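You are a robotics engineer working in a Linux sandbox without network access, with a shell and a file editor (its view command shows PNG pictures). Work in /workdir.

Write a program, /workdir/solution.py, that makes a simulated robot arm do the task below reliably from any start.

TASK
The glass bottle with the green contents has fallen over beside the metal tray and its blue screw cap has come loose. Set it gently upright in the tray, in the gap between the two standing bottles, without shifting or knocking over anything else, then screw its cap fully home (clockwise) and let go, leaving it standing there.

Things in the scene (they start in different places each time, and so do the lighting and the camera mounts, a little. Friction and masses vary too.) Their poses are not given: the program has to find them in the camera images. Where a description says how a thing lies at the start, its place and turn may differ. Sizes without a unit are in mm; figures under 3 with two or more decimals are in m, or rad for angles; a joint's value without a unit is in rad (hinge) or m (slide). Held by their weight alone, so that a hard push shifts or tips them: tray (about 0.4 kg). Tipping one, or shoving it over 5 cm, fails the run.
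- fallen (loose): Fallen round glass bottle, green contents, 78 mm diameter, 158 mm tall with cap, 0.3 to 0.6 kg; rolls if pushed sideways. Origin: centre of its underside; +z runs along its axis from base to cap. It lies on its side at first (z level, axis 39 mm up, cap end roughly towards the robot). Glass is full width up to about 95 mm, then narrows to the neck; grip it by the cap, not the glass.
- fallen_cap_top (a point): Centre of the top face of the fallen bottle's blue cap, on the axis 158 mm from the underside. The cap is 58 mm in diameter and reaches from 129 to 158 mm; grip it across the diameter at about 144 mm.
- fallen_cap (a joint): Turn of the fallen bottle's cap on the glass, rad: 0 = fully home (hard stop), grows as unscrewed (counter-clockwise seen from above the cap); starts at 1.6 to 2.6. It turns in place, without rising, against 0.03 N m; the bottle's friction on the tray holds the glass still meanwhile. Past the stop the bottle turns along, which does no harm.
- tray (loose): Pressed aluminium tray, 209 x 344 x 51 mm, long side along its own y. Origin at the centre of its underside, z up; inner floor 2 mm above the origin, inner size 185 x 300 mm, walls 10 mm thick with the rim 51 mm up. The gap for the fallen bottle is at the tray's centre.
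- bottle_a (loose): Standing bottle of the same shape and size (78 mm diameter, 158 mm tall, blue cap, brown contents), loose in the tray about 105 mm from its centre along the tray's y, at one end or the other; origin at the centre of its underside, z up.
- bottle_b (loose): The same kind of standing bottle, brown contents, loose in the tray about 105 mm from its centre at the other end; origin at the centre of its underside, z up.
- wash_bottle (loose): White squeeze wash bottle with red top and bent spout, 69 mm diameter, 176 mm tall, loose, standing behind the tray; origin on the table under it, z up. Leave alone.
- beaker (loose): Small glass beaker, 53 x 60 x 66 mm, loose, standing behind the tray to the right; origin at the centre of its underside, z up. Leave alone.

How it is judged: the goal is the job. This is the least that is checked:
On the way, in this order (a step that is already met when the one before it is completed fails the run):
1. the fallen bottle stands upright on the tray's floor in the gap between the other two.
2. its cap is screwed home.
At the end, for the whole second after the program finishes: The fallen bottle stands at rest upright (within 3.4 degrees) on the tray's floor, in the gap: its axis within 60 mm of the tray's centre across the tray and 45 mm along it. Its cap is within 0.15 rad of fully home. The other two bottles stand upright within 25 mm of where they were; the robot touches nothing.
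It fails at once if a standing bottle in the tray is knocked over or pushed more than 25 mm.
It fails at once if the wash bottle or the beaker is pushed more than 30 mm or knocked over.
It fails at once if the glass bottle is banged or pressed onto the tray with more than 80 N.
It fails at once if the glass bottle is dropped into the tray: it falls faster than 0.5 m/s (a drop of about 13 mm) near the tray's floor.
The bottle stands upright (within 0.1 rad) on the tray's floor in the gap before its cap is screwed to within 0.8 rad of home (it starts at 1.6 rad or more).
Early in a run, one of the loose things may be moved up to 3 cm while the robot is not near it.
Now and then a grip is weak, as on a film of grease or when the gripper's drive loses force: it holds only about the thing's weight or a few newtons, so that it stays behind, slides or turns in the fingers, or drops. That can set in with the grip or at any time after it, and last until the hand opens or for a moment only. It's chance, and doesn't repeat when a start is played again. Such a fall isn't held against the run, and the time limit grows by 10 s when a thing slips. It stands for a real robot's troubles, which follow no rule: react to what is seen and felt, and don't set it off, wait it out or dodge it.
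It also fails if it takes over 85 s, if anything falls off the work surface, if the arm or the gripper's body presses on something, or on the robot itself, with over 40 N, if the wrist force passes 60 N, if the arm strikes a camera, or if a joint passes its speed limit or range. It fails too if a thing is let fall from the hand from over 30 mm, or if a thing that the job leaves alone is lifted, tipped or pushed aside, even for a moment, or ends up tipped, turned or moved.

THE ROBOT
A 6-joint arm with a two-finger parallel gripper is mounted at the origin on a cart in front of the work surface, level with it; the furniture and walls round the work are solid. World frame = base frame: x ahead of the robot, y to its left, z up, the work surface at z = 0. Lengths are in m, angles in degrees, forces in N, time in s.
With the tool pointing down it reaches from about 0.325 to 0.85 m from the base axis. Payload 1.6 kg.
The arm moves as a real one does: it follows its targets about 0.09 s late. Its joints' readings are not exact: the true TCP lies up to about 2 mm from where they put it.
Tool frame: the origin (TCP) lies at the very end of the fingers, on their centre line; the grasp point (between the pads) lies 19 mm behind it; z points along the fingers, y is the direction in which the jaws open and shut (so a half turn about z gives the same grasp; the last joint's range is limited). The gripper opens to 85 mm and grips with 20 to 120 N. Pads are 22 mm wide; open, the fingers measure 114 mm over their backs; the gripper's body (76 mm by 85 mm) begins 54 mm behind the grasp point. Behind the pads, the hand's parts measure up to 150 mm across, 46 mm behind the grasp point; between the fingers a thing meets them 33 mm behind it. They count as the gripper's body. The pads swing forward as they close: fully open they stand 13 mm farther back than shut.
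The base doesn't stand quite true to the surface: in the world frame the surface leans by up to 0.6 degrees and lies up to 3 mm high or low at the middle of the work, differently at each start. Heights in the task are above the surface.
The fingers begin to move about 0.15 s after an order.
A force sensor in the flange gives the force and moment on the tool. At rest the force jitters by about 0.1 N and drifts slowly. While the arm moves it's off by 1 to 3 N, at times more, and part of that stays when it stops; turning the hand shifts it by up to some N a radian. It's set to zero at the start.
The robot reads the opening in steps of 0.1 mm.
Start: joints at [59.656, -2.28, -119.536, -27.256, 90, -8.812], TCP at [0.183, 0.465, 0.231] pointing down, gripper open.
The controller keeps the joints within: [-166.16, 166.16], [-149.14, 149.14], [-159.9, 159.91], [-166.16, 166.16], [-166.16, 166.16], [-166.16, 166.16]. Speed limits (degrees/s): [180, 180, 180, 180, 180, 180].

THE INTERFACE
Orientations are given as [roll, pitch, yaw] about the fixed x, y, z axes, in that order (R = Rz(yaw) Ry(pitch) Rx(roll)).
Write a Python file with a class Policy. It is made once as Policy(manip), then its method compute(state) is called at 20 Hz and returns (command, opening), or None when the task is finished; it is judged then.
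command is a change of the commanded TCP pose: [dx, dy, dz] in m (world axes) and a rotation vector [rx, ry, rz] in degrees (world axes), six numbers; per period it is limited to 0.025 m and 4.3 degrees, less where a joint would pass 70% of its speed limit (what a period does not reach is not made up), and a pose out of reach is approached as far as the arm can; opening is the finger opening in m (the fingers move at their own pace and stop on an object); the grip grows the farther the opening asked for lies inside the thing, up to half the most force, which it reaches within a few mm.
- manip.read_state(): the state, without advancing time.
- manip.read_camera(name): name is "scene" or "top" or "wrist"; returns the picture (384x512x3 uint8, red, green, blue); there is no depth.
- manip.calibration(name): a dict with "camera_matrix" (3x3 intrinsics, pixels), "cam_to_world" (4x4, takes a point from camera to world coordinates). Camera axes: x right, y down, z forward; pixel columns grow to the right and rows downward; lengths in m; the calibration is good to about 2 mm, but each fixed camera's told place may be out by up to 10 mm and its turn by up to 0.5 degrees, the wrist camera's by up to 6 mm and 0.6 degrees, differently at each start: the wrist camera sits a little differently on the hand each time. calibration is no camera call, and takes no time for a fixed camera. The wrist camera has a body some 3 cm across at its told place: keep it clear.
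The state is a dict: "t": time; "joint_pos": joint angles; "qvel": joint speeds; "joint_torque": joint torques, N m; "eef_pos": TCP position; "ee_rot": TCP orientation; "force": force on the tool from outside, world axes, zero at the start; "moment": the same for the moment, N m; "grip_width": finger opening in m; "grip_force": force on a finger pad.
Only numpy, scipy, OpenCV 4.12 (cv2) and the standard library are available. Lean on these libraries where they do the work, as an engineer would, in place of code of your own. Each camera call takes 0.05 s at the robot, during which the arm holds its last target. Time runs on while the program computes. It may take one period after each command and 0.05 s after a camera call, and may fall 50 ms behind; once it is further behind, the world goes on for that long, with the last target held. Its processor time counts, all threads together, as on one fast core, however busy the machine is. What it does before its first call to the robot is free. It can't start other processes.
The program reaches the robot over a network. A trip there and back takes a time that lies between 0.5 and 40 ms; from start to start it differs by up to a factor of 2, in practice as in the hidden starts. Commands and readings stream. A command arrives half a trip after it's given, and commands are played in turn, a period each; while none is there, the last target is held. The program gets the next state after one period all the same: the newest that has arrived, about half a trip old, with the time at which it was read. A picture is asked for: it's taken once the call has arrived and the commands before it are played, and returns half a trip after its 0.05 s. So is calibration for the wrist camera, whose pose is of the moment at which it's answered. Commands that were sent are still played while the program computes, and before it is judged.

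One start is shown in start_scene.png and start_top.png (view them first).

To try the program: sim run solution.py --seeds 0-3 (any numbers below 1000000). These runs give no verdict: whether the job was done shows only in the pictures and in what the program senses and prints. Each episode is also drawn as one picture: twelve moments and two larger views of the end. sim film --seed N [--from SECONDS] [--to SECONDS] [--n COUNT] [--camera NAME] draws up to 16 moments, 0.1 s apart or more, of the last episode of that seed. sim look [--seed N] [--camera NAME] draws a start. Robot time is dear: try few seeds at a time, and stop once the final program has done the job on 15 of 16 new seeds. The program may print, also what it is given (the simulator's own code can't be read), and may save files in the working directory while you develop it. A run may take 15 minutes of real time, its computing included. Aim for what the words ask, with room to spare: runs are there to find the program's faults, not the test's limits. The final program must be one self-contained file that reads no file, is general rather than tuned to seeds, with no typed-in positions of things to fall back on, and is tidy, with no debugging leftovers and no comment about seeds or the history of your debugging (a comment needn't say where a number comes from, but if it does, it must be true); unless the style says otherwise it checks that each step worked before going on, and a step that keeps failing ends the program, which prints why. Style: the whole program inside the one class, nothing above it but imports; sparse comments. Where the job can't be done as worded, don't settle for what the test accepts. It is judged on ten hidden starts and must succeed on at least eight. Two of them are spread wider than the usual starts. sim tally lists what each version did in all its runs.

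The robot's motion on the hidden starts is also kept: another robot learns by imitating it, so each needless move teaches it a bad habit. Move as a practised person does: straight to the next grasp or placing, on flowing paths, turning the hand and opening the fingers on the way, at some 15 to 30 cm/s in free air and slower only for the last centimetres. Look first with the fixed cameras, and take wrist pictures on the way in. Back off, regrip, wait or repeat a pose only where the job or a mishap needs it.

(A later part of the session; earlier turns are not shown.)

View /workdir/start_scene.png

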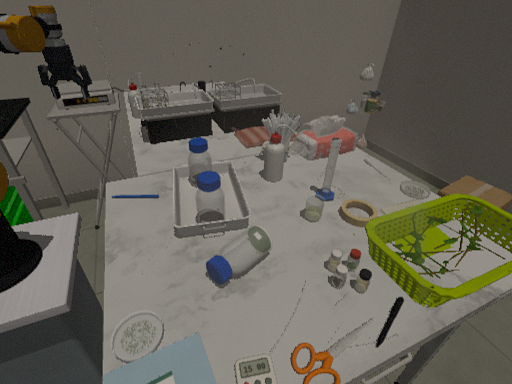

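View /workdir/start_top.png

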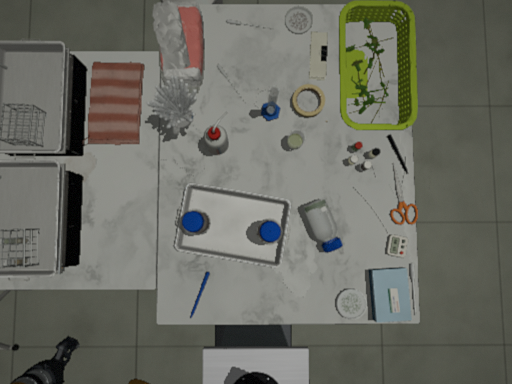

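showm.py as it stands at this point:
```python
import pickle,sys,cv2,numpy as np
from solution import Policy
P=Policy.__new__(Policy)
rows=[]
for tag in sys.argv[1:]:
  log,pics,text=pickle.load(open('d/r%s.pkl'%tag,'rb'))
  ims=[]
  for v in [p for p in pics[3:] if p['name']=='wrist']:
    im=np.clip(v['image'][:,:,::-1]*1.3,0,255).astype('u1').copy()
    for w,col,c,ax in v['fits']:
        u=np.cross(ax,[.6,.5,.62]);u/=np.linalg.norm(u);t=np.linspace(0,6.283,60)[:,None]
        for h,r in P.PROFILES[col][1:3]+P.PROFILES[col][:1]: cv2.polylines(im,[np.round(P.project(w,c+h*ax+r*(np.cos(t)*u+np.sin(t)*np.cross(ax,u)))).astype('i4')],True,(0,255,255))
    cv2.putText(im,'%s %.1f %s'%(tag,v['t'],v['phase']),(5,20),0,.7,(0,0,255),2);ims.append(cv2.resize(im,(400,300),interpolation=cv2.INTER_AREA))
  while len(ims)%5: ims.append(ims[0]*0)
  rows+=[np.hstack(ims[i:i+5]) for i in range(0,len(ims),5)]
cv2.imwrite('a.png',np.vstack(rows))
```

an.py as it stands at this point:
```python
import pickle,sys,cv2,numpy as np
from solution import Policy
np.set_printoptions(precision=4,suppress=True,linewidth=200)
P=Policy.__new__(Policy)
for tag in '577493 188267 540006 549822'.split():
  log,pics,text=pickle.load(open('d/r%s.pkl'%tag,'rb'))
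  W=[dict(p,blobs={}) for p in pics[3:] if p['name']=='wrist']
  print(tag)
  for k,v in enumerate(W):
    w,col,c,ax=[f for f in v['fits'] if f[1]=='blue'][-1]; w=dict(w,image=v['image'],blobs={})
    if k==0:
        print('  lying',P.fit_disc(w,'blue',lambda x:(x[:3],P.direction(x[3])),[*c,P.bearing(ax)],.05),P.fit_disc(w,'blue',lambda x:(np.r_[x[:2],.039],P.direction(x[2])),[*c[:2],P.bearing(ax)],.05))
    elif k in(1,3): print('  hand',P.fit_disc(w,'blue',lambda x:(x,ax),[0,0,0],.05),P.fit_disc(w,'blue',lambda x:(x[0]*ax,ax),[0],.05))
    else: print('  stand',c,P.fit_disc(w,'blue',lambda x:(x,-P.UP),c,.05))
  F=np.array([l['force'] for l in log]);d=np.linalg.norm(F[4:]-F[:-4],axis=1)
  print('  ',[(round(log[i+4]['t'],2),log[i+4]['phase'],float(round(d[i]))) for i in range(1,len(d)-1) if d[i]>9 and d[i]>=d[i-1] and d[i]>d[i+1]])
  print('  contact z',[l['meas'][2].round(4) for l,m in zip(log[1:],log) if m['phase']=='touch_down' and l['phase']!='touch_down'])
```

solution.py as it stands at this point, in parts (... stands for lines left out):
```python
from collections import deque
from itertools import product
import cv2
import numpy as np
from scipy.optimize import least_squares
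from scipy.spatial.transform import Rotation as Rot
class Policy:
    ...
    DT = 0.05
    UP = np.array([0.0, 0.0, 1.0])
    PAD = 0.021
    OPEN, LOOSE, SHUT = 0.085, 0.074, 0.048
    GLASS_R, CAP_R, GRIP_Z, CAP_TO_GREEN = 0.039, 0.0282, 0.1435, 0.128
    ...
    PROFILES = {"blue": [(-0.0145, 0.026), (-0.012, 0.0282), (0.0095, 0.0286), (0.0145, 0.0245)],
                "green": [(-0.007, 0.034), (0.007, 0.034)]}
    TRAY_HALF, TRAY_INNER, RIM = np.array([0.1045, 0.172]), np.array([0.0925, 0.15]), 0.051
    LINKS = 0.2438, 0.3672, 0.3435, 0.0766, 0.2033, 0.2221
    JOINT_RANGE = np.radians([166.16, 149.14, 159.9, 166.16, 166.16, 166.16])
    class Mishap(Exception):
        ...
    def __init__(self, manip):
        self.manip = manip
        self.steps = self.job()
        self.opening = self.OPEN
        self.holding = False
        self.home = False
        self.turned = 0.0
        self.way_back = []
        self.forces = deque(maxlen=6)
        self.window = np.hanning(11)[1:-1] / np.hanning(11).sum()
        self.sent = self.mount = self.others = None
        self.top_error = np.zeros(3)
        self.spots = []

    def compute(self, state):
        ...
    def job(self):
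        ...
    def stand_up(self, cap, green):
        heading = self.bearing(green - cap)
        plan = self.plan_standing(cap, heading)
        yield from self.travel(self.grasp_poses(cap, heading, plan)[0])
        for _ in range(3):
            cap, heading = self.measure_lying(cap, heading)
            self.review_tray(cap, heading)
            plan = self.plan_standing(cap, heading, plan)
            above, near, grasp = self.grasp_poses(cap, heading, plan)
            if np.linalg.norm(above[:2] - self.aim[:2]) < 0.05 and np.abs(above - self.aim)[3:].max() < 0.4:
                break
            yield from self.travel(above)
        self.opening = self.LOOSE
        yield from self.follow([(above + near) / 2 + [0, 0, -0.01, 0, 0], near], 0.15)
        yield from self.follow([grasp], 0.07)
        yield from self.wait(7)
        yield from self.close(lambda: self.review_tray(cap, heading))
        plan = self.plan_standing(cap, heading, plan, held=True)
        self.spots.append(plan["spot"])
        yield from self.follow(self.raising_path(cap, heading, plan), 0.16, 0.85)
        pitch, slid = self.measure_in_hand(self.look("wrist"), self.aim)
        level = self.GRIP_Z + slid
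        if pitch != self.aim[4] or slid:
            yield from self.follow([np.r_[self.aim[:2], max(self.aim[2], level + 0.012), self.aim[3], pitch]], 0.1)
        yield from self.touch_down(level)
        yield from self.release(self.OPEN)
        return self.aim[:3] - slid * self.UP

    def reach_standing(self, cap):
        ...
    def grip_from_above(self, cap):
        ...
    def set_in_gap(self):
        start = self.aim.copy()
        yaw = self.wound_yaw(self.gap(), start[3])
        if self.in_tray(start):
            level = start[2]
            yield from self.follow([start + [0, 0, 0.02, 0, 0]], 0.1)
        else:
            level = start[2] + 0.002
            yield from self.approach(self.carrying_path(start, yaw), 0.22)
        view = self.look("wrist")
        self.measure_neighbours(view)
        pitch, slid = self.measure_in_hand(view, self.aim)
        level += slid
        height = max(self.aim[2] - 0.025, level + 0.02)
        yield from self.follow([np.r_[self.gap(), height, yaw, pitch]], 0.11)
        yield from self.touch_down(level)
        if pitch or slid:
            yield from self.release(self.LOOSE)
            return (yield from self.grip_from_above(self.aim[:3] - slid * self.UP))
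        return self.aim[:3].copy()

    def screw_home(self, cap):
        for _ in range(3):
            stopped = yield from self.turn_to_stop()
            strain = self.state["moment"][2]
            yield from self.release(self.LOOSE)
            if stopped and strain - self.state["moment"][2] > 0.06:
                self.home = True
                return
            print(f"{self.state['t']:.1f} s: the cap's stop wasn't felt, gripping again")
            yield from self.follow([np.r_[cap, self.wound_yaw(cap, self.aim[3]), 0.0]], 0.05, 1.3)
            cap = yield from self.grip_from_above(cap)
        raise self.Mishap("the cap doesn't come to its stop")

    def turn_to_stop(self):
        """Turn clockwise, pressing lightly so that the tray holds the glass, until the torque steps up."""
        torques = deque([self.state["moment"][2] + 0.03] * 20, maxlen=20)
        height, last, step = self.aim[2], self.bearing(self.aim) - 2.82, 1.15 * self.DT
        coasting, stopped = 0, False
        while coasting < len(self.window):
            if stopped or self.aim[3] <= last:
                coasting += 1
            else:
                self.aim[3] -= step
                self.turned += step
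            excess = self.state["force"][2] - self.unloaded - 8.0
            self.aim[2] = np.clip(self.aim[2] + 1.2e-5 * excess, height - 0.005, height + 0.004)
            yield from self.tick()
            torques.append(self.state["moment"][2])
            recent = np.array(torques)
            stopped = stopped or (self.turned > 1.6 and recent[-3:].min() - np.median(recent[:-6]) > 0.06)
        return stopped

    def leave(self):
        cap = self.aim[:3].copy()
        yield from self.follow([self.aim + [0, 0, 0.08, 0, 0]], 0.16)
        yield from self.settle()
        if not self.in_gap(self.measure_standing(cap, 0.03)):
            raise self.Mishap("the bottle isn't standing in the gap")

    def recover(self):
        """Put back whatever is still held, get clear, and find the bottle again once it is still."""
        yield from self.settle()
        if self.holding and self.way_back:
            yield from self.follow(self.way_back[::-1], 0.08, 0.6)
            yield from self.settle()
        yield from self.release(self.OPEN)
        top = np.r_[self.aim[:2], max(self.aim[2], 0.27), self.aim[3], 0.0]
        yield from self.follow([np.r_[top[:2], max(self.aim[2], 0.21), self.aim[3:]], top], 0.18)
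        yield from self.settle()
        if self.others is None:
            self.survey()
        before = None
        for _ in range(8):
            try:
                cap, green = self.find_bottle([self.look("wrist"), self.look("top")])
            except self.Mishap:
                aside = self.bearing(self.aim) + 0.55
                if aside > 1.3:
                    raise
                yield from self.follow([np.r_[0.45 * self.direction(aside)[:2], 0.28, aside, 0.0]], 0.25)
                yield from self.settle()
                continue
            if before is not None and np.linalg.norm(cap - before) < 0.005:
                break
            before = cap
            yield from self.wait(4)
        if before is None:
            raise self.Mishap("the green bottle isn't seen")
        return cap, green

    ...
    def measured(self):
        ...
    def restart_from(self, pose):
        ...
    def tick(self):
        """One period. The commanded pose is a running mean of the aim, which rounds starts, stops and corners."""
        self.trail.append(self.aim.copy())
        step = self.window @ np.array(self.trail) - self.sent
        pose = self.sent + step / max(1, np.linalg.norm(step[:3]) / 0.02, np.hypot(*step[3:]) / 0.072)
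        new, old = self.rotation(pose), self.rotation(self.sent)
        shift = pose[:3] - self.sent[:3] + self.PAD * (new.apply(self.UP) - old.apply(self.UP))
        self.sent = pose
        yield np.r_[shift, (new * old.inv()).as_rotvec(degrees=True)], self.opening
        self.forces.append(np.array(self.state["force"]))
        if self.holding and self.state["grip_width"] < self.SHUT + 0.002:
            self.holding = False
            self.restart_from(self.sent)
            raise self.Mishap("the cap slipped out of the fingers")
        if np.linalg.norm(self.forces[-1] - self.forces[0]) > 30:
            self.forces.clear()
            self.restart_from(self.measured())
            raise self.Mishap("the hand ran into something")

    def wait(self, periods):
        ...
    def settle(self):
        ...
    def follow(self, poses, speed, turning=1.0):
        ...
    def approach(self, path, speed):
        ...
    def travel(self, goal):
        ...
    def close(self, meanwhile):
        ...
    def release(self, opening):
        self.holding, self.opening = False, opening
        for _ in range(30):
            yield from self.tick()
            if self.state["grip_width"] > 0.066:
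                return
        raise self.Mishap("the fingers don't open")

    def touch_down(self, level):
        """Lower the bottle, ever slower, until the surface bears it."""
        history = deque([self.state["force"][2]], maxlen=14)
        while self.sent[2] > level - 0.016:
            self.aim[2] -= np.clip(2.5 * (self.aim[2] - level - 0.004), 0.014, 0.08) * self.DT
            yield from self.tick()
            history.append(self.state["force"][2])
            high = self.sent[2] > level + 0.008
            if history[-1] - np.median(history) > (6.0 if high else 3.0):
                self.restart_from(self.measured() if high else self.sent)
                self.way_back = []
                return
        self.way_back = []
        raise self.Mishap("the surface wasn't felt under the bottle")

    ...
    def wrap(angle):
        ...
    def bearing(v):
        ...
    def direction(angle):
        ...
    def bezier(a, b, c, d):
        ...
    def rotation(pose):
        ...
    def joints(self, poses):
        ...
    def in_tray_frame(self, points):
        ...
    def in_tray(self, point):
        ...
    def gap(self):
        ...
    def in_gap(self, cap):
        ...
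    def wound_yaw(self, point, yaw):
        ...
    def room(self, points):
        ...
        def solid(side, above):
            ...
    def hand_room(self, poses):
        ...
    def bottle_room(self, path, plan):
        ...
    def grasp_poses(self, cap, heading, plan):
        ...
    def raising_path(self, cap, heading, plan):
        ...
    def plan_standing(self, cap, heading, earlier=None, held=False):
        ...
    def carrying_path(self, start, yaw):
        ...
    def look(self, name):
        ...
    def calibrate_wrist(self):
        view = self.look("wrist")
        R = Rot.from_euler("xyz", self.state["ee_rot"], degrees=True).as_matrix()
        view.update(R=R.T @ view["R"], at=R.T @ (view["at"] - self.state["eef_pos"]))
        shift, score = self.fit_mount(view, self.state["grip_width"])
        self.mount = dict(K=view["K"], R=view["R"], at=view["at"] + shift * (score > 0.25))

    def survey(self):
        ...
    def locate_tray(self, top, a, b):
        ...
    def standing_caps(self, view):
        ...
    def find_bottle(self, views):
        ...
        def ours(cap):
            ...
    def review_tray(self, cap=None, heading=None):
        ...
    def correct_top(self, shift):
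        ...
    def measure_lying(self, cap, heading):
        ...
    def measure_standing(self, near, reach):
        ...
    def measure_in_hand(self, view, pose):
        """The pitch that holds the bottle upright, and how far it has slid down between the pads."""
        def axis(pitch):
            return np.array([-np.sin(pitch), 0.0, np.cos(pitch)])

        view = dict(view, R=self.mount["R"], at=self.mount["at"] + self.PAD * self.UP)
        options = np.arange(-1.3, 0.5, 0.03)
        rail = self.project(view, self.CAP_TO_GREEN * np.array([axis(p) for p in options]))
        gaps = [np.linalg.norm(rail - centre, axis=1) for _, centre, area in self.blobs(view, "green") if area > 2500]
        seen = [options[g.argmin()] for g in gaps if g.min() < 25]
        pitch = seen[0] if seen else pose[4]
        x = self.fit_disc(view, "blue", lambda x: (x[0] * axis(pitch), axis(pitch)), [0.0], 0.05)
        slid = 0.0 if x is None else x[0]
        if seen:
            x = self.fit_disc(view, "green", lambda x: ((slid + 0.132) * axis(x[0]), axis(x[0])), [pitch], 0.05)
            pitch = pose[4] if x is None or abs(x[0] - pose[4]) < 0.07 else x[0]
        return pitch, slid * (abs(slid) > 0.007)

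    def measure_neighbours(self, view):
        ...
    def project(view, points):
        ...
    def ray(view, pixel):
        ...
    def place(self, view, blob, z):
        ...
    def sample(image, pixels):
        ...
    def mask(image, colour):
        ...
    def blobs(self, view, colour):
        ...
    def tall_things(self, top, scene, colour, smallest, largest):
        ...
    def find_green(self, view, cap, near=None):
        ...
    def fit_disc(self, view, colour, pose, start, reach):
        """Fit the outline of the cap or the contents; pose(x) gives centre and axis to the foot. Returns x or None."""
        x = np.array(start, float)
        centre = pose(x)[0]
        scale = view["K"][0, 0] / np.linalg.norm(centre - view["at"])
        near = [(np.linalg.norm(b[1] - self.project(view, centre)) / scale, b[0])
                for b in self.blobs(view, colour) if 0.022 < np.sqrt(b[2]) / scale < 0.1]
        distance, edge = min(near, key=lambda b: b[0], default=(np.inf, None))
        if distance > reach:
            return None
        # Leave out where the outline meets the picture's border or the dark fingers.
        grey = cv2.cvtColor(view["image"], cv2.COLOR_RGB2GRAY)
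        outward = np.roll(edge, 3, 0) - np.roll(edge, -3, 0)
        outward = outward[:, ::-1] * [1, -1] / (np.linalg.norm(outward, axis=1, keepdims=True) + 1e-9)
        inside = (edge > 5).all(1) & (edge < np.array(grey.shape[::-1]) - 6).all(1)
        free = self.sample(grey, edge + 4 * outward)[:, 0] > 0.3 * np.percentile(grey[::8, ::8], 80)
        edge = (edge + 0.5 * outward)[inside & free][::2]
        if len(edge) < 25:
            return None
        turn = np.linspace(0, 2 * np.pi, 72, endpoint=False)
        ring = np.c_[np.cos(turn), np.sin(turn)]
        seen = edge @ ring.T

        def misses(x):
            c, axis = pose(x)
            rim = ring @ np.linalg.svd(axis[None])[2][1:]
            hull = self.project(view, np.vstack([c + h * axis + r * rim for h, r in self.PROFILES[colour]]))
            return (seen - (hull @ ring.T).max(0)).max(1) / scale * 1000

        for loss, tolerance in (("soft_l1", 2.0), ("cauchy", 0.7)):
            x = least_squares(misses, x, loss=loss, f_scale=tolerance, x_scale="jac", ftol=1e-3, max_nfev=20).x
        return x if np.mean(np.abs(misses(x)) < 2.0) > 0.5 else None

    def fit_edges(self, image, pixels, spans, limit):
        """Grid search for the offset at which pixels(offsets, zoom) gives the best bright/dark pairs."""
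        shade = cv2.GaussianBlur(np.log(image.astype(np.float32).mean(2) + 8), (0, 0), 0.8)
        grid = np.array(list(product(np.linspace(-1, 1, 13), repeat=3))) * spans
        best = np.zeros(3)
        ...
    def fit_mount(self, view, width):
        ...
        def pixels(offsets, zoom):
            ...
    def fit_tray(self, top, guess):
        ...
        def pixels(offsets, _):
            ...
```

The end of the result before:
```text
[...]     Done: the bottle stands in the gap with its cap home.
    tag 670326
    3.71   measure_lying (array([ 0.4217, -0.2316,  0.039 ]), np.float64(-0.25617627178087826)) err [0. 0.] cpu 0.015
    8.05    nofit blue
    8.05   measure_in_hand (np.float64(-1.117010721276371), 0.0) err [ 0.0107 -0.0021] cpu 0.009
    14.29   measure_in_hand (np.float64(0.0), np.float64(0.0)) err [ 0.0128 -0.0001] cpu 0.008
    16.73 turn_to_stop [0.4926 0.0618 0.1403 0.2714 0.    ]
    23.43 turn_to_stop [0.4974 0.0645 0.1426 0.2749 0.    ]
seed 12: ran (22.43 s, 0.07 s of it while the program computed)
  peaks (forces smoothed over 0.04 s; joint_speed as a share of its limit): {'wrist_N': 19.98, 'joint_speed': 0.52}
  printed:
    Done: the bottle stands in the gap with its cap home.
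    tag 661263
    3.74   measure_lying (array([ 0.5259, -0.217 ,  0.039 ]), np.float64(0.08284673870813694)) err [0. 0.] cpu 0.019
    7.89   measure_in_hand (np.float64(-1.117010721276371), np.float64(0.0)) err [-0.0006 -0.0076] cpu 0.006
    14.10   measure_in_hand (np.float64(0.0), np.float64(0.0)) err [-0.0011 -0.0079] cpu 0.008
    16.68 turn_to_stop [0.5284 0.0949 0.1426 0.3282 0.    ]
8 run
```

```bash
cd /workdir; python3 showm.py 913273 265510 670326; cat > scr.py <<'E'
import pickle,sys,cv2,numpy as np
o=np.full((200*len(sys.argv[1:]),1900,3),255,'u1')
for i,tag in enumerate(sys.argv[1:]):
    log=pickle.load(open('d/r%s.pkl'%tag,'rb'))[0]
    k=[j for j,l in enumerate(log) if l['phase']=='turn_to_stop'][0];L=log[k-10:]
    T=(np.array([l['t'] for l in L])-L[0]['t'])*165;Mz=np.array([l['moment'][2] for l in L]);F=np.array([l['force'] for l in L]);F-=F[0];Mz-=Mz[0]
    y0=i*200+150
    for v in(0,.1,.2): cv2.line(o,(0,int(y0-v*500)),(1900,int(y0-v*500)),(210,210,210))
    for Y,c in((Mz*500,(0,0,255)),(F[:,2]*5,(255,0,0)),(np.hypot(F[:,0],F[:,1])*5,(0,160,0)),(np.array([l['meas'][3]+3 for l in L])*35,(0,0,0)),(np.array([l['grip_force'] for l in L])*.3-40,(200,0,200))): cv2.polylines(o,[np.c_[T,y0-Y].astype('i4')],False,c)
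    cv2.putText(o,tag,(5,i*200+20),0,.6,(0,0,0))
cv2.imwrite('b.png',o)
E
python3 scr.py 349013 913273 851674 681060 265510 558467 670326 661263
```

View /workdir/a.png

View /workdir/b.png

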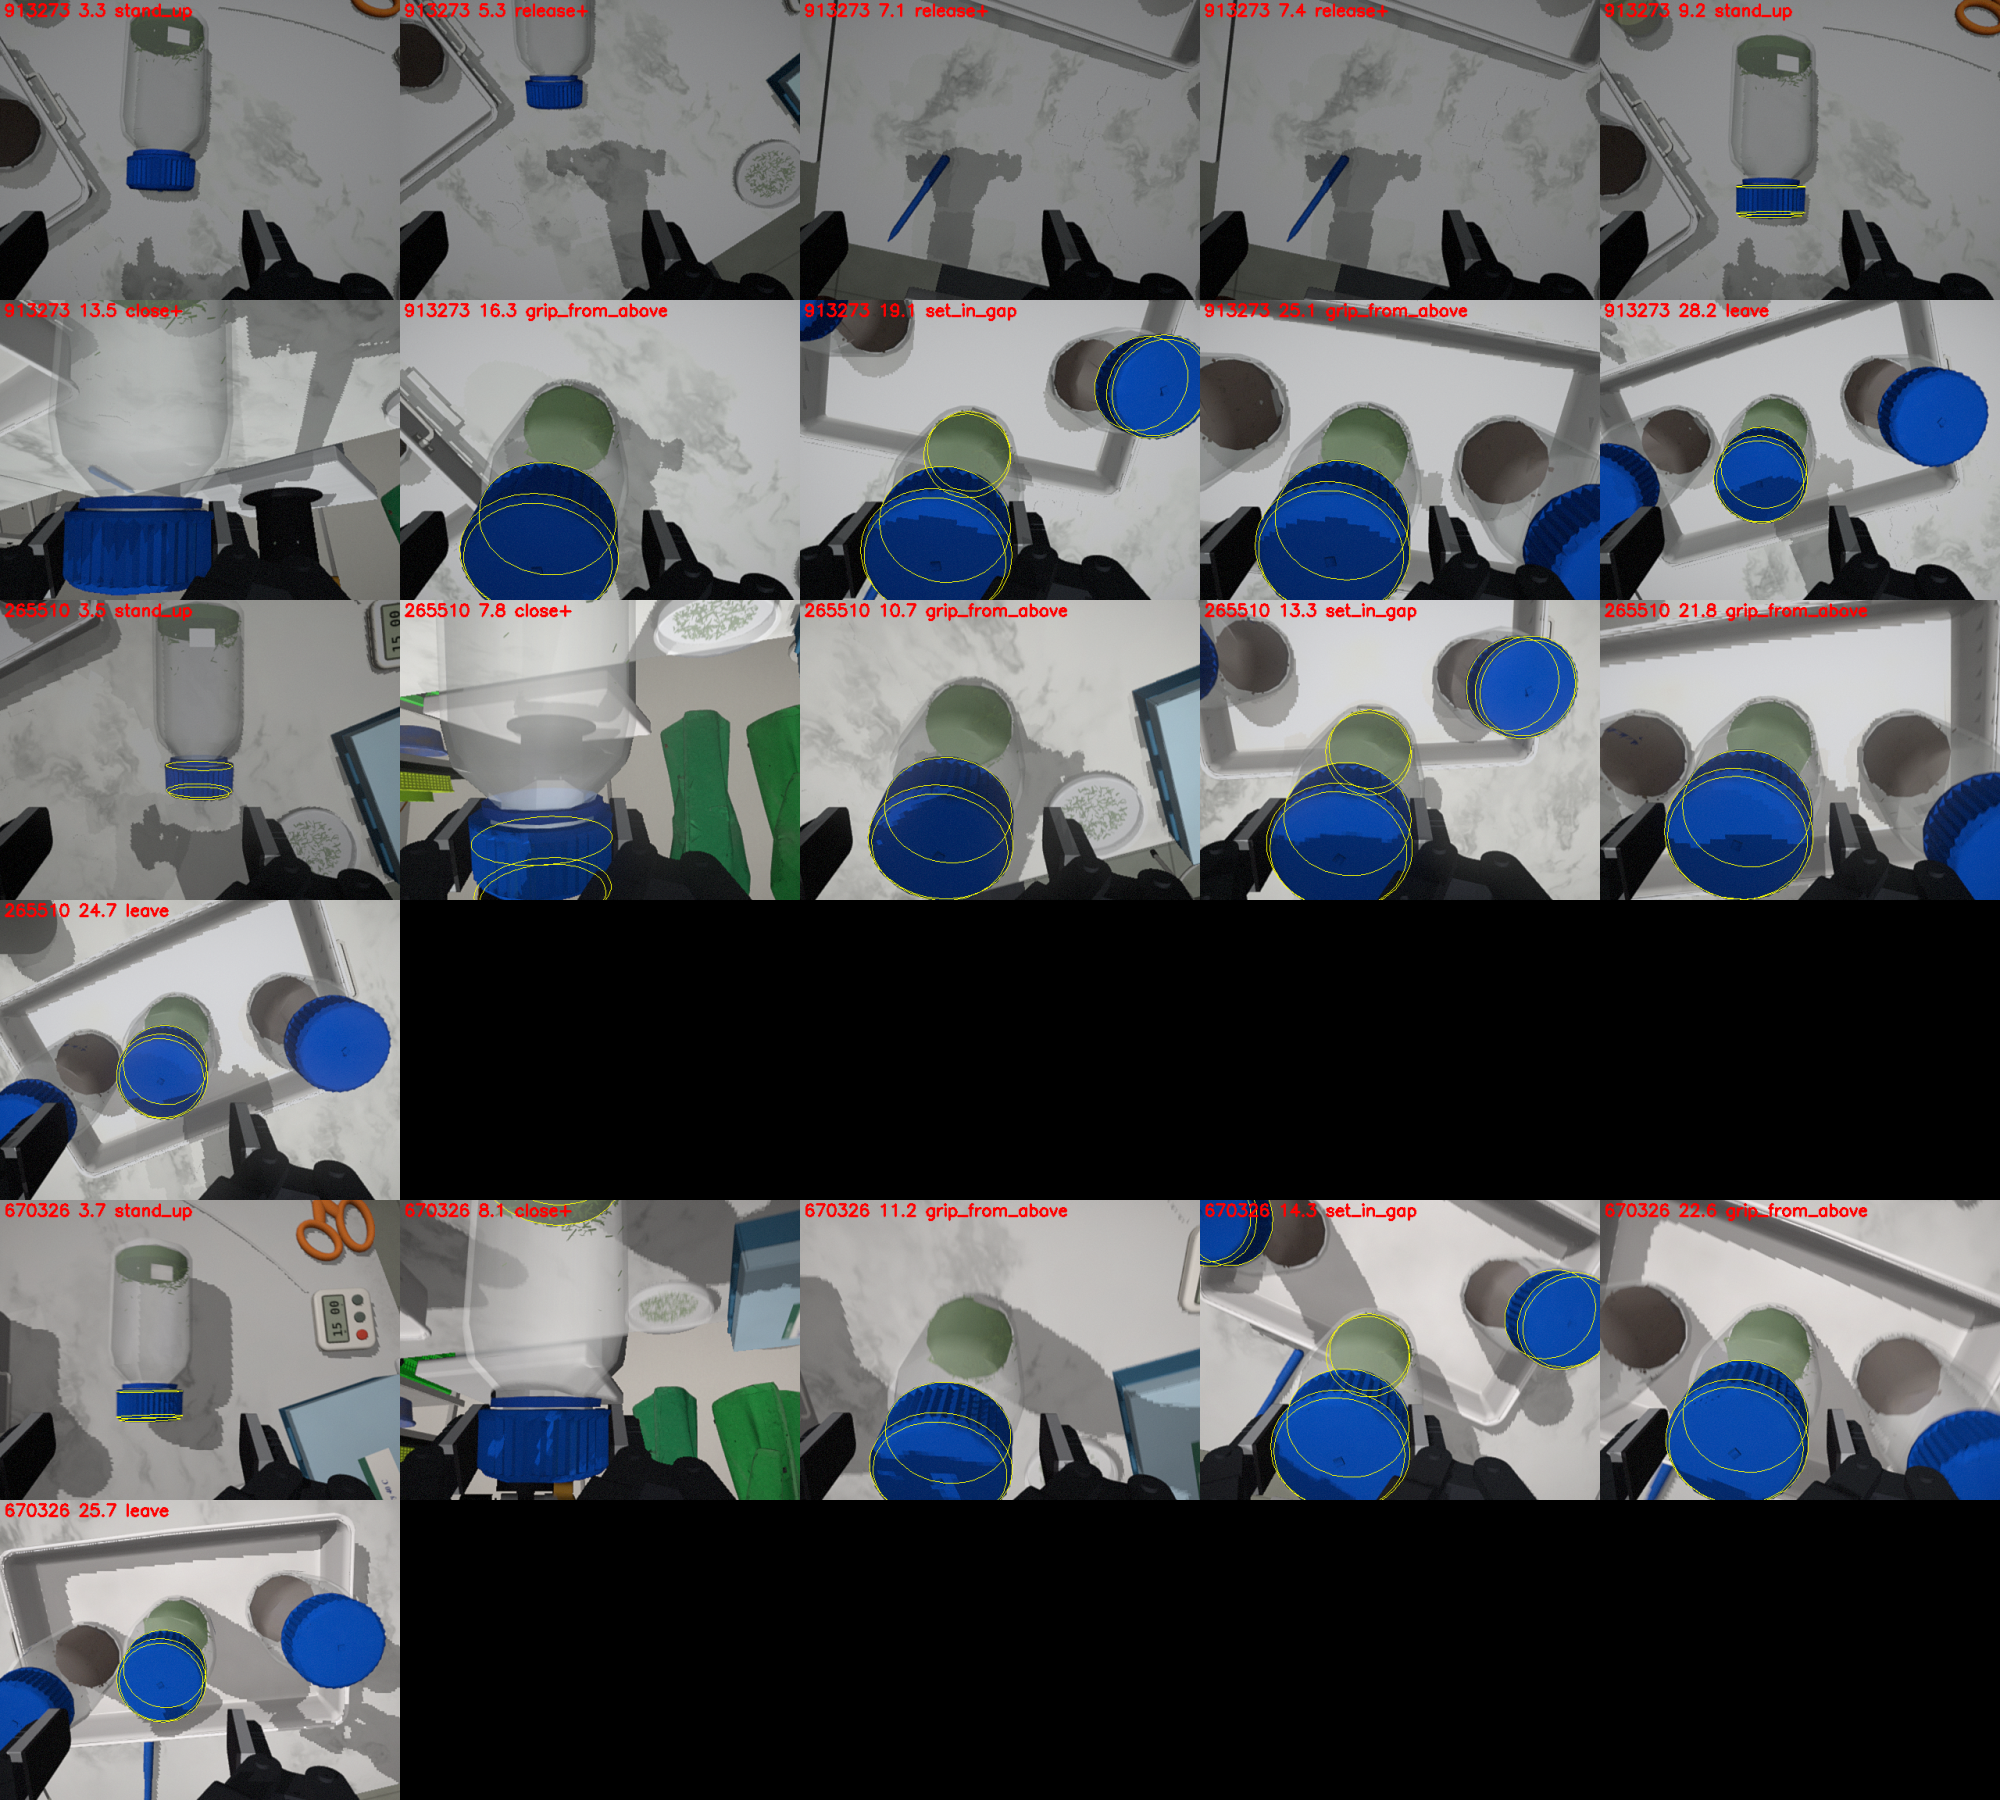

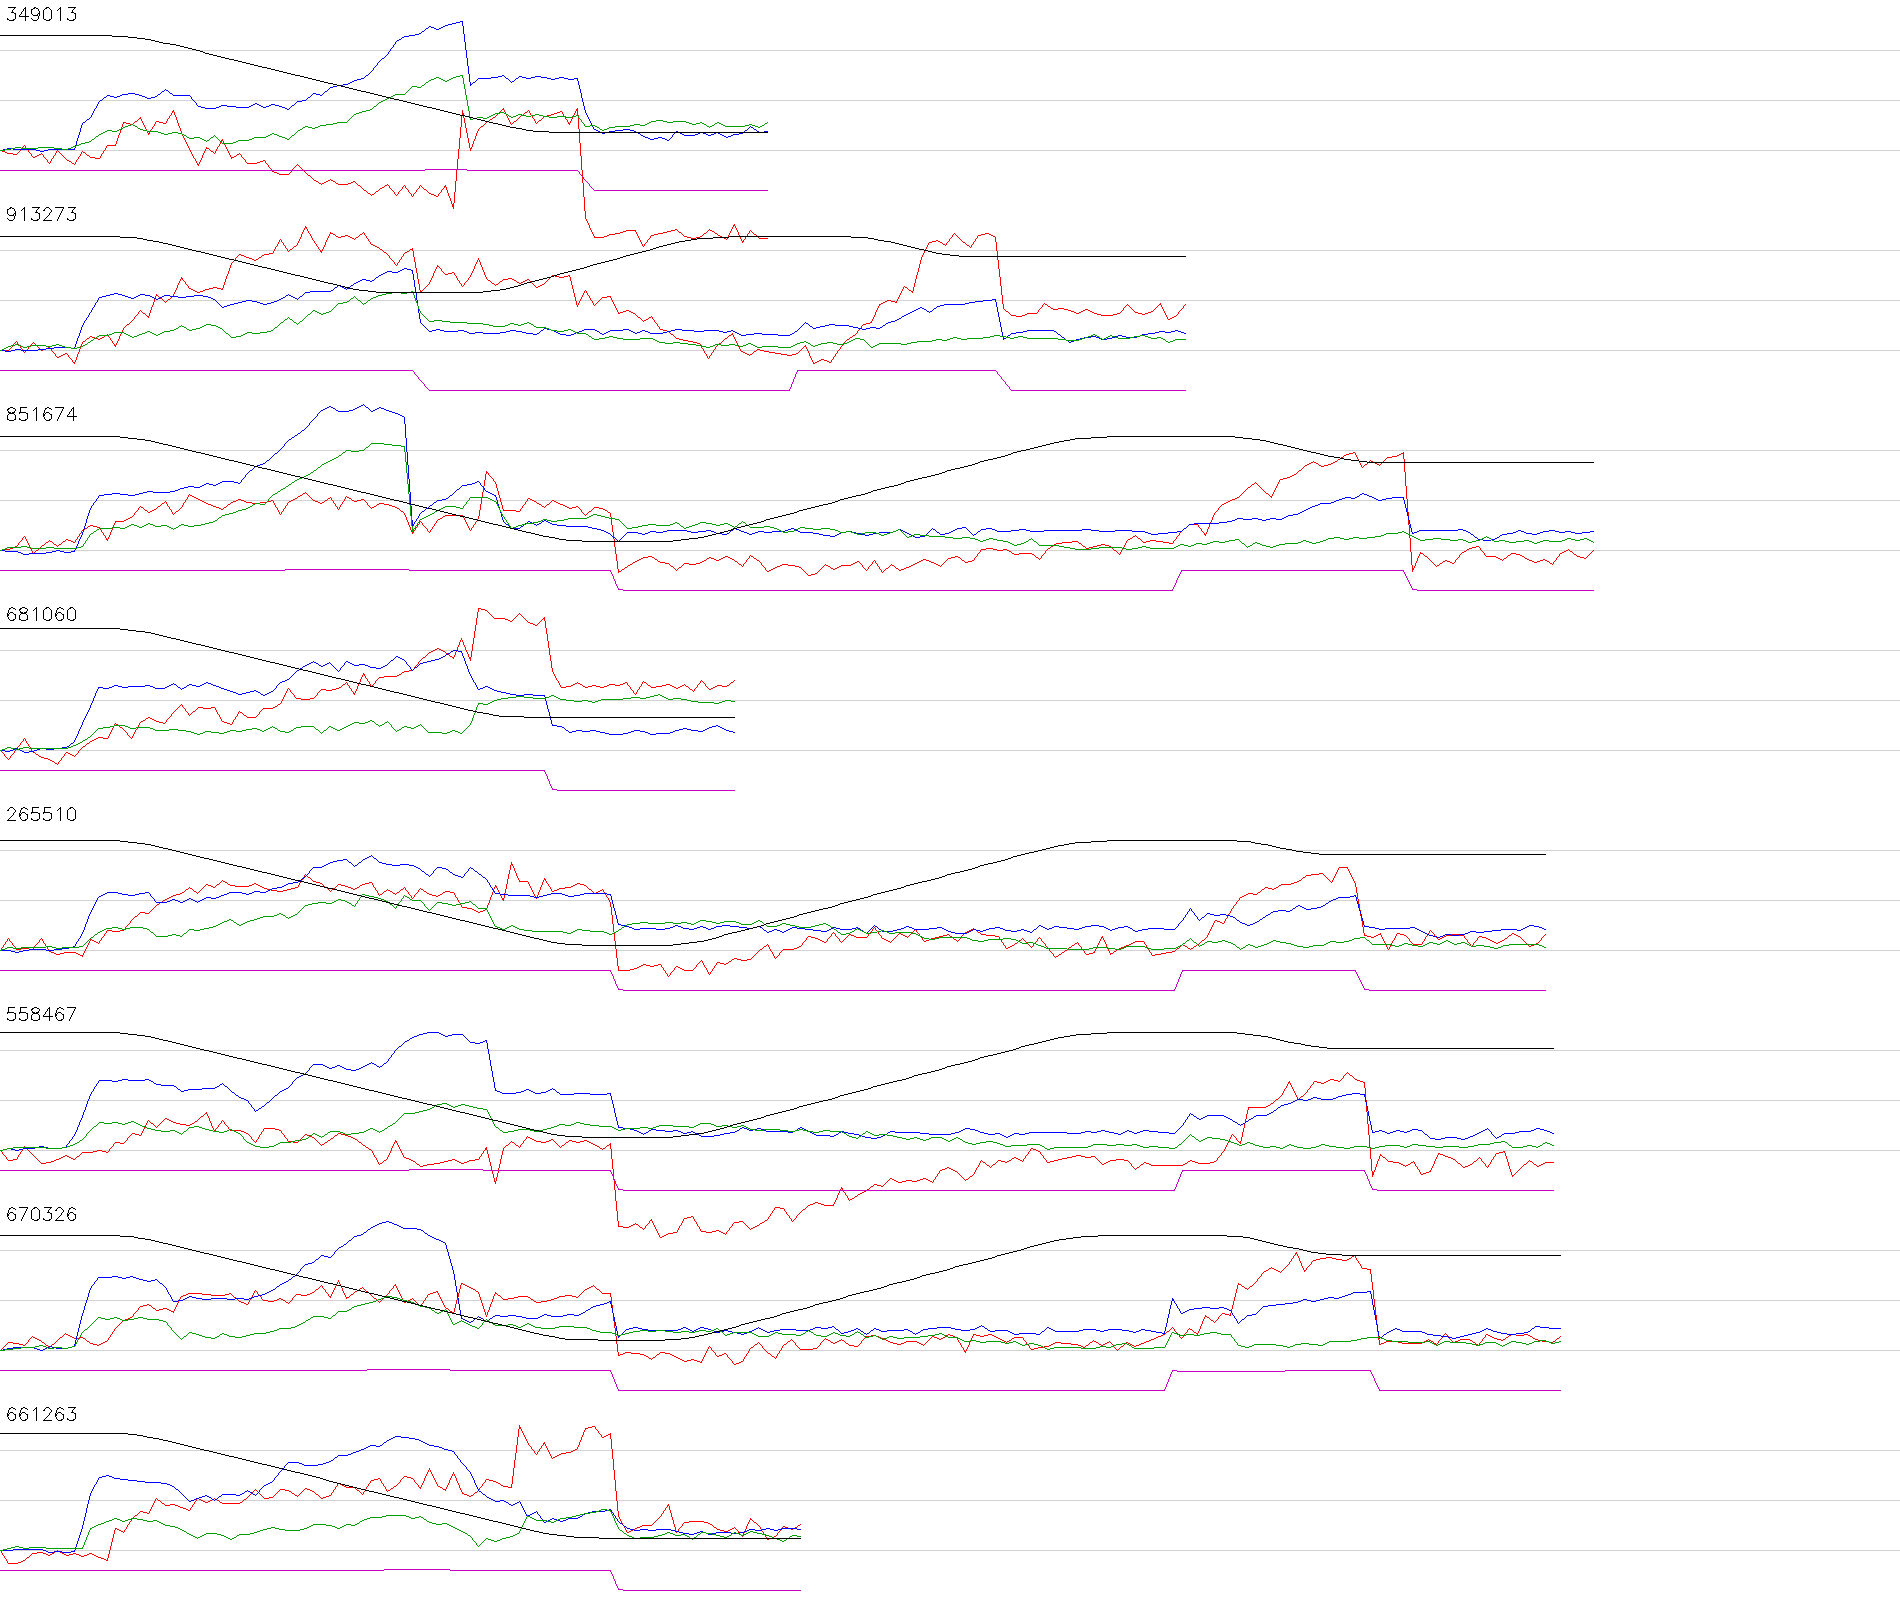

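```bash
cd /workdir; cat > an.py <<'E'
import pickle,sys,cv2,numpy as np
from scipy.spatial.transform import Rotation as Ro
from solution import Policy
np.set_printoptions(precision=4,suppress=True,linewidth=200)
P=Policy.__new__(Policy)
for tag in '913273 851674 265510 558467 670326'.split():
  log,pics,text=pickle.load(open('d/r%s.pkl'%tag,'rb'))
  W=[dict(p,blobs={}) for p in pics[3:] if p['name']=='wrist']
  v=[v for v in W if v['phase']=='set_in_gap'][0];w=dict(v['fits'][-1][0],image=v['image'],blobs={})
  m=P.fit_disc(w,'blue',lambda x:(x,P.UP),[0,0,0],.05)
  v=[v for v in W if v['phase']=='grip_from_above'][1];M=v['fits'][0][2]
  k=[i for i in range(1,len(log)) if log[i-1]['phase']=='turn_to_stop' and log[i]['phase']!='turn_to_stop'][0]
  h=log[k+2]['meas'];Re=P.rotation(h).as_matrix()[:2,:2];R0=Ro.from_euler('xyz',v['st']['ee_rot'],degrees=True).as_matrix()[:2,:2]
  b=np.linalg.solve(R0-Re,M[:2]-h[:2]-Re@m[:2])
  g=[v for v in W if v['phase']=='grip_from_above'][0]; l=[l for l in log if l['phase']=='set_in_gap'][0]
  print(tag,'inhand',m,'bias',b,'ecc',m[:2]-b,'track',l['meas']-l['sent'],text.split('\n')[0][17:60])
log,pics,text=pickle.load(open('d/r913273.pkl','rb'));print(text[:600])
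v=dict(pics[3],blobs={});print([(b[1],b[2]) for b in P.blobs(v,'blue')])
for st in([.507,-.154,.039,-.66],[.52,-.154,.039,-.66],[.527,-.153,.039,-.66]): print(P.fit_disc(v,'blue',lambda x:(x[:3],P.direction(x[3])),st,.08))
E
python3 an.py
```

```text
913273 inhand [ 0.0002  0.0007 -0.0013] bias [0.0028 0.0005] ecc [-0.0025  0.0002] track [ 0.0008 -0.0003  0.0003 -0.0018  0.0021] (array([ 0.0009, -0.003 ,  0.005 ]), np.flo
851674 inhand [-0.0011  0.0007  0.0009] bias [0.0022 0.0012] ecc [-0.0033 -0.0005] track [ 0.0002  0.0011  0.0019 -0.      0.0075] (array([0.0011, 0.0006, 0.0017]), np.float3
265510 inhand [-0.0007  0.0007  0.0014] bias [0.0024 0.0007] ecc [-0.0031  0.0001] track [ 0.0013  0.0002  0.0018 -0.0014  0.0052] (array([ 0.0007, -0.0035,  0.0021]), np.flo
558467 inhand [ 0.0007  0.0011 -0.0005] bias [0.0027 0.001 ] ecc [-0.002   0.0001] track [ 0.0005  0.0002  0.0012 -0.0027  0.0041] (array([ 0.0043,  0.0027, -0.0021]), np.flo
670326 inhand [0.0003 0.0007 0.0009] bias [0.0025 0.0003] ecc [-0.0021  0.0004] track [0.     0.001  0.002  0.0012 0.0062] (array([ 0.0054, -0.0028, -0.0019]), np.flo
0.00   fit_mount (array([ 0.0009, -0.003 ,  0.005 ]), np.float32(0.733482)) err [0. 0.] cpu 0.018
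0.00   find_bottle (array([ 0.5036, -0.159 ,  0.039 ]), array([ 0.6033, -0.2367,  0.039 ])) err [0. 0.] cpu 0.004
0.00 stand_up [ 0.1825  0.465   0.2518  1.1961 -0.0022]
0.00   plan_standing {'side': 1, 'tilt': np.float64(0.4537856055185257), 'spot': array([ 0.5312, -0.1805]), 'turn': 0, 'lift': np.float64(0.0)} err [0. 0.] cpu 0.008
3.33    nofit blue
3.33 recover [ 0.4859 -0.1453  0.162  -0.6617  0.4538]
3.88 release [ 0.4859 -0.1453  0.162  -0.6617  0.4538]
7.06   find_bottle (array([ 0.5302, -
[(array([205.2721, 217.7944]), 4215.0)]
[ 0.5269 -0.1522  0.0506 -0.6723]
[ 0.5269 -0.1522  0.0505 -0.6723]
[ 0.5269 -0.1522  0.0505 -0.6723]
```

```bash
cd /workdir; python3 - <<'E'
s=open('solution.py').read()
s=s.replace('''at=view["at"] + shift * (score > 0.25))''','''at=view["at"] + (shift - self.MOUNT_FIT_BIAS) * (score > 0.25))''')
s=s.replace('''    LINKS =''','''    MOUNT_FIT_BIAS = np.array([0.0025, 0.0007, 0.0])
    LINKS =''',1)
s=s.replace('''        for loss, tolerance in (("soft_l1", 2.0), ("cauchy", 0.7)):
            x = least_squares(misses, x, loss=loss, f_scale=tolerance, x_scale="jac", ftol=1e-3, max_nfev=20).x
        return x if np.mean(np.abs(misses(x)) < 2.0) > 0.5 else None
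''','''        units = np.array([0.01, 0.01, 0.003, 0.05])[:len(x)]
        for loss, tolerance in (("linear", 1.0), ("soft_l1", 1.5), ("cauchy", 0.7)):
            x = x + units * least_squares(lambda d: misses(x + units * d), 0 * x, loss=loss, f_scale=tolerance,
                                          ftol=1e-3, max_nfev=20).x
        return x if np.mean(np.abs(misses(x)) < 2.0) > 0.5 else None
''')
s=s.replace("        slid = 0.0 if x is None else x[0]\n","        slid = 0.0 if x is None else max(x[0], 0.0)\n").replace("slid * (abs(slid) > 0.007)","slid * (slid > 0.007)")
s=s.replace('''        level = self.GRIP_Z + slid
        if pitch != self.aim[4] or slid:
            yield from self.follow([np.r_[self.aim[:2], max(self.aim[2], level + 0.012), self.aim[3], pitch]], 0.1)
        yield from self.touch_down(level)
''','''        if pitch != self.aim[4]:
            height = max(self.aim[2], self.GRIP_Z + slid + 0.012)
            yield from self.follow([np.r_[self.aim[:2], height, self.aim[3], pitch]], 0.1)
        yield from self.touch_down(self.GRIP_Z, slid)
''')
s=s.replace('''        level += slid
        height = max(self.aim[2] - 0.025, level + 0.02)
''','''        height = max(self.aim[2] - 0.025, level + slid + 0.02)
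''').replace("yield from self.touch_down(level)","yield from self.touch_down(level, slid)")
s=s.replace("def touch_down(self, level):","def touch_down(self, level, slid):").replace("level - 0.016:","level - 0.014:").replace("self.aim[2] - level - 0.004","self.aim[2] - level - slid - 0.004").replace("self.sent[2] > level + 0.008","self.sent[2] > level + slid + 0.008")
s=s.replace("top = np.r_[self.aim[:2], max(self.aim[2], 0.27), self.aim[3], 0.0]","top = np.r_[self.aim[:2], max(self.aim[2], 0.28), self.aim[3], 0.17]")
a=s.index("    def screw_home");b=s.index("    def leave")
s=s[:a]+'''    def screw_home(self, cap):
        for _ in range(3):
            early = yield from self.turn_to_stop()
            strain = np.median(self.torques)
            yield from self.release(self.LOOSE)
            yield from self.wait(1)
            # Only a cap at its stop bears much more torque than its own friction.
            if strain - np.mean(list(self.torques)[-2:]) > (0.1 if early else 0.06):
                self.home = True
                return
            print(f"{self.state['t']:.1f} s: the cap's stop wasn't felt, gripping again")
            yield from self.follow([np.r_[cap, self.wound_yaw(cap, self.aim[3]), 0.0]], 0.05, 1.3)
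            cap = yield from self.grip_from_above(cap)
        raise self.Mishap("the cap doesn't come to its stop")

    def turn_to_stop(self):
        """Turn clockwise, pressing lightly so that the tray holds the glass. True if a torque step ends it early."""
        torques = deque([self.state["moment"][2] + 0.03] * 13, maxlen=13)
        height, last, step = self.aim[2], self.bearing(self.aim) - 2.82, 1.15 * self.DT
        coasting, early = 0, False
        while coasting < len(self.window):
            if early or self.aim[3] <= last:
                coasting += 1
            else:
                self.aim[3] -= step
                self.turned += step
            press = self.state["force"][2] - self.unloaded
            excess = press - np.clip(press, 9.0, 16.0)
            self.aim[2] = np.clip(self.aim[2] + 1.5e-5 * excess, height - 0.005, height + 0.004)
            yield from self.tick()
            torques.append(self.state["moment"][2])
            if not coasting and self.turned > 1.7:
                early = min(list(torques)[-3:]) - np.median(list(torques)[:-4]) > 0.08
        return early

'''+s[b:]
s=s.replace("        self.forces = deque(maxlen=6)\n","        self.forces, self.torques = deque(maxlen=6), deque(maxlen=4)\n")
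s=s.replace('''        self.forces.append(np.array(self.state["force"]))
''','''        self.forces.append(np.array(self.state["force"]))
        self.torques.append(self.state["moment"][2])
''')
open('solution.py','w').write(s)
E
cat > an.py <<'E'
import pickle,sys,cv2,numpy as np,glob,time
from solution import Policy
np.set_printoptions(precision=4,suppress=True,linewidth=200)
P=Policy.__new__(Policy);rng=np.random.default_rng(0)
for f in sorted(glob.glob('d/r*.pkl')):
  if '995433' in f: continue
  log,pics,text=pickle.load(open(f,'rb'))
  out=[]
  for v in pics[3:]:
    if v['name']!='wrist' or not v['fits'] or v['phase'] not in('stand_up','grip_from_above','leave'): continue
    v=dict(v,blobs={});c,ax=v['fits'][0][2:];X=[];t=time.time()
    for i in range(12):
        if v['phase']=='stand_up': x=P.fit_disc(v,'blue',lambda x:(x[:3],P.direction(x[3])),[*c[:2]+rng.uniform(-.04,.04,2),.039,P.bearing(ax)+rng.uniform(-.3,.3)],.08)
        else: x=P.fit_disc(v,'blue',lambda x:(x,-P.UP),c+rng.uniform(-.015,.015,3),.05)
        if x is not None: X.append(x)
    out.append('%d %s %.0fms'%(len(X),(np.ptp(X,axis=0)*1000).round(1),(time.time()-t)/12*1000))
  print(f,*out,sep=' | ')
E
python3 an.py
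```

```text
d/r188267.pkl | 12 [0.  0.  0.  3.3] 10ms | 12 [0. 0. 0.] 7ms | 12 [0. 0. 0.] 5ms
d/r265510.pkl | 12 [0.  0.  0.2 1.1] 18ms | 12 [0. 0. 0.] 6ms | 12 [0. 0. 0.] 6ms | 12 [0. 0. 0.] 7ms
d/r349013.pkl | 12 [ 0.1  0.   0.7 45.7] 8ms | 12 [0. 0. 0.] 6ms | 12 [0. 0. 0.] 5ms
d/r540006.pkl | 12 [0.  0.  0.  0.1] 9ms | 12 [0. 0. 0.] 7ms | 12 [0. 0. 0.] 6ms
d/r549822.pkl | 12 [0.  0.  0.  0.5] 8ms | 12 [0. 0. 0.] 6ms | 12 [0. 0. 0.] 5ms
d/r558467.pkl | 12 [0.  0.  0.1 1.6] 7ms | 12 [0. 0. 0.] 5ms | 12 [0. 0. 0.] 5ms | 12 [0. 0. 0.] 5ms
d/r577493.pkl | 12 [ 0.1  0.   1.4 48. ] 7ms | 12 [0. 0. 0.] 5ms | 12 [0. 0. 0.] 5ms
d/r661263.pkl | 12 [0.  0.  0.1 1. ] 12ms | 12 [0. 0. 0.] 5ms | 12 [0. 0. 0.] 5ms
d/r670326.pkl | 12 [0.  0.  0.1 0.3] 9ms | 12 [0. 0. 0.] 5ms | 12 [0. 0. 0.] 5ms | 12 [0. 0. 0.] 5ms
d/r681060.pkl | 12 [ 0.2  0.1  1.1 43.7] 7ms | 12 [0. 0. 0.] 4ms | 12 [0. 0. 0.] 5ms
d/r851674.pkl | 12 [0.  0.  0.1 0.1] 8ms | 12 [0. 0. 0.] 5ms | 12 [0. 0. 0.] 5ms | 12 [0. 0. 0.] 5ms
d/r913273.pkl | 12 [0.  0.  0.1 1. ] 8ms | 12 [0. 0. 0.] 5ms | 12 [0. 0. 0.] 6ms | 12 [0. 0. 0.] 5ms
```

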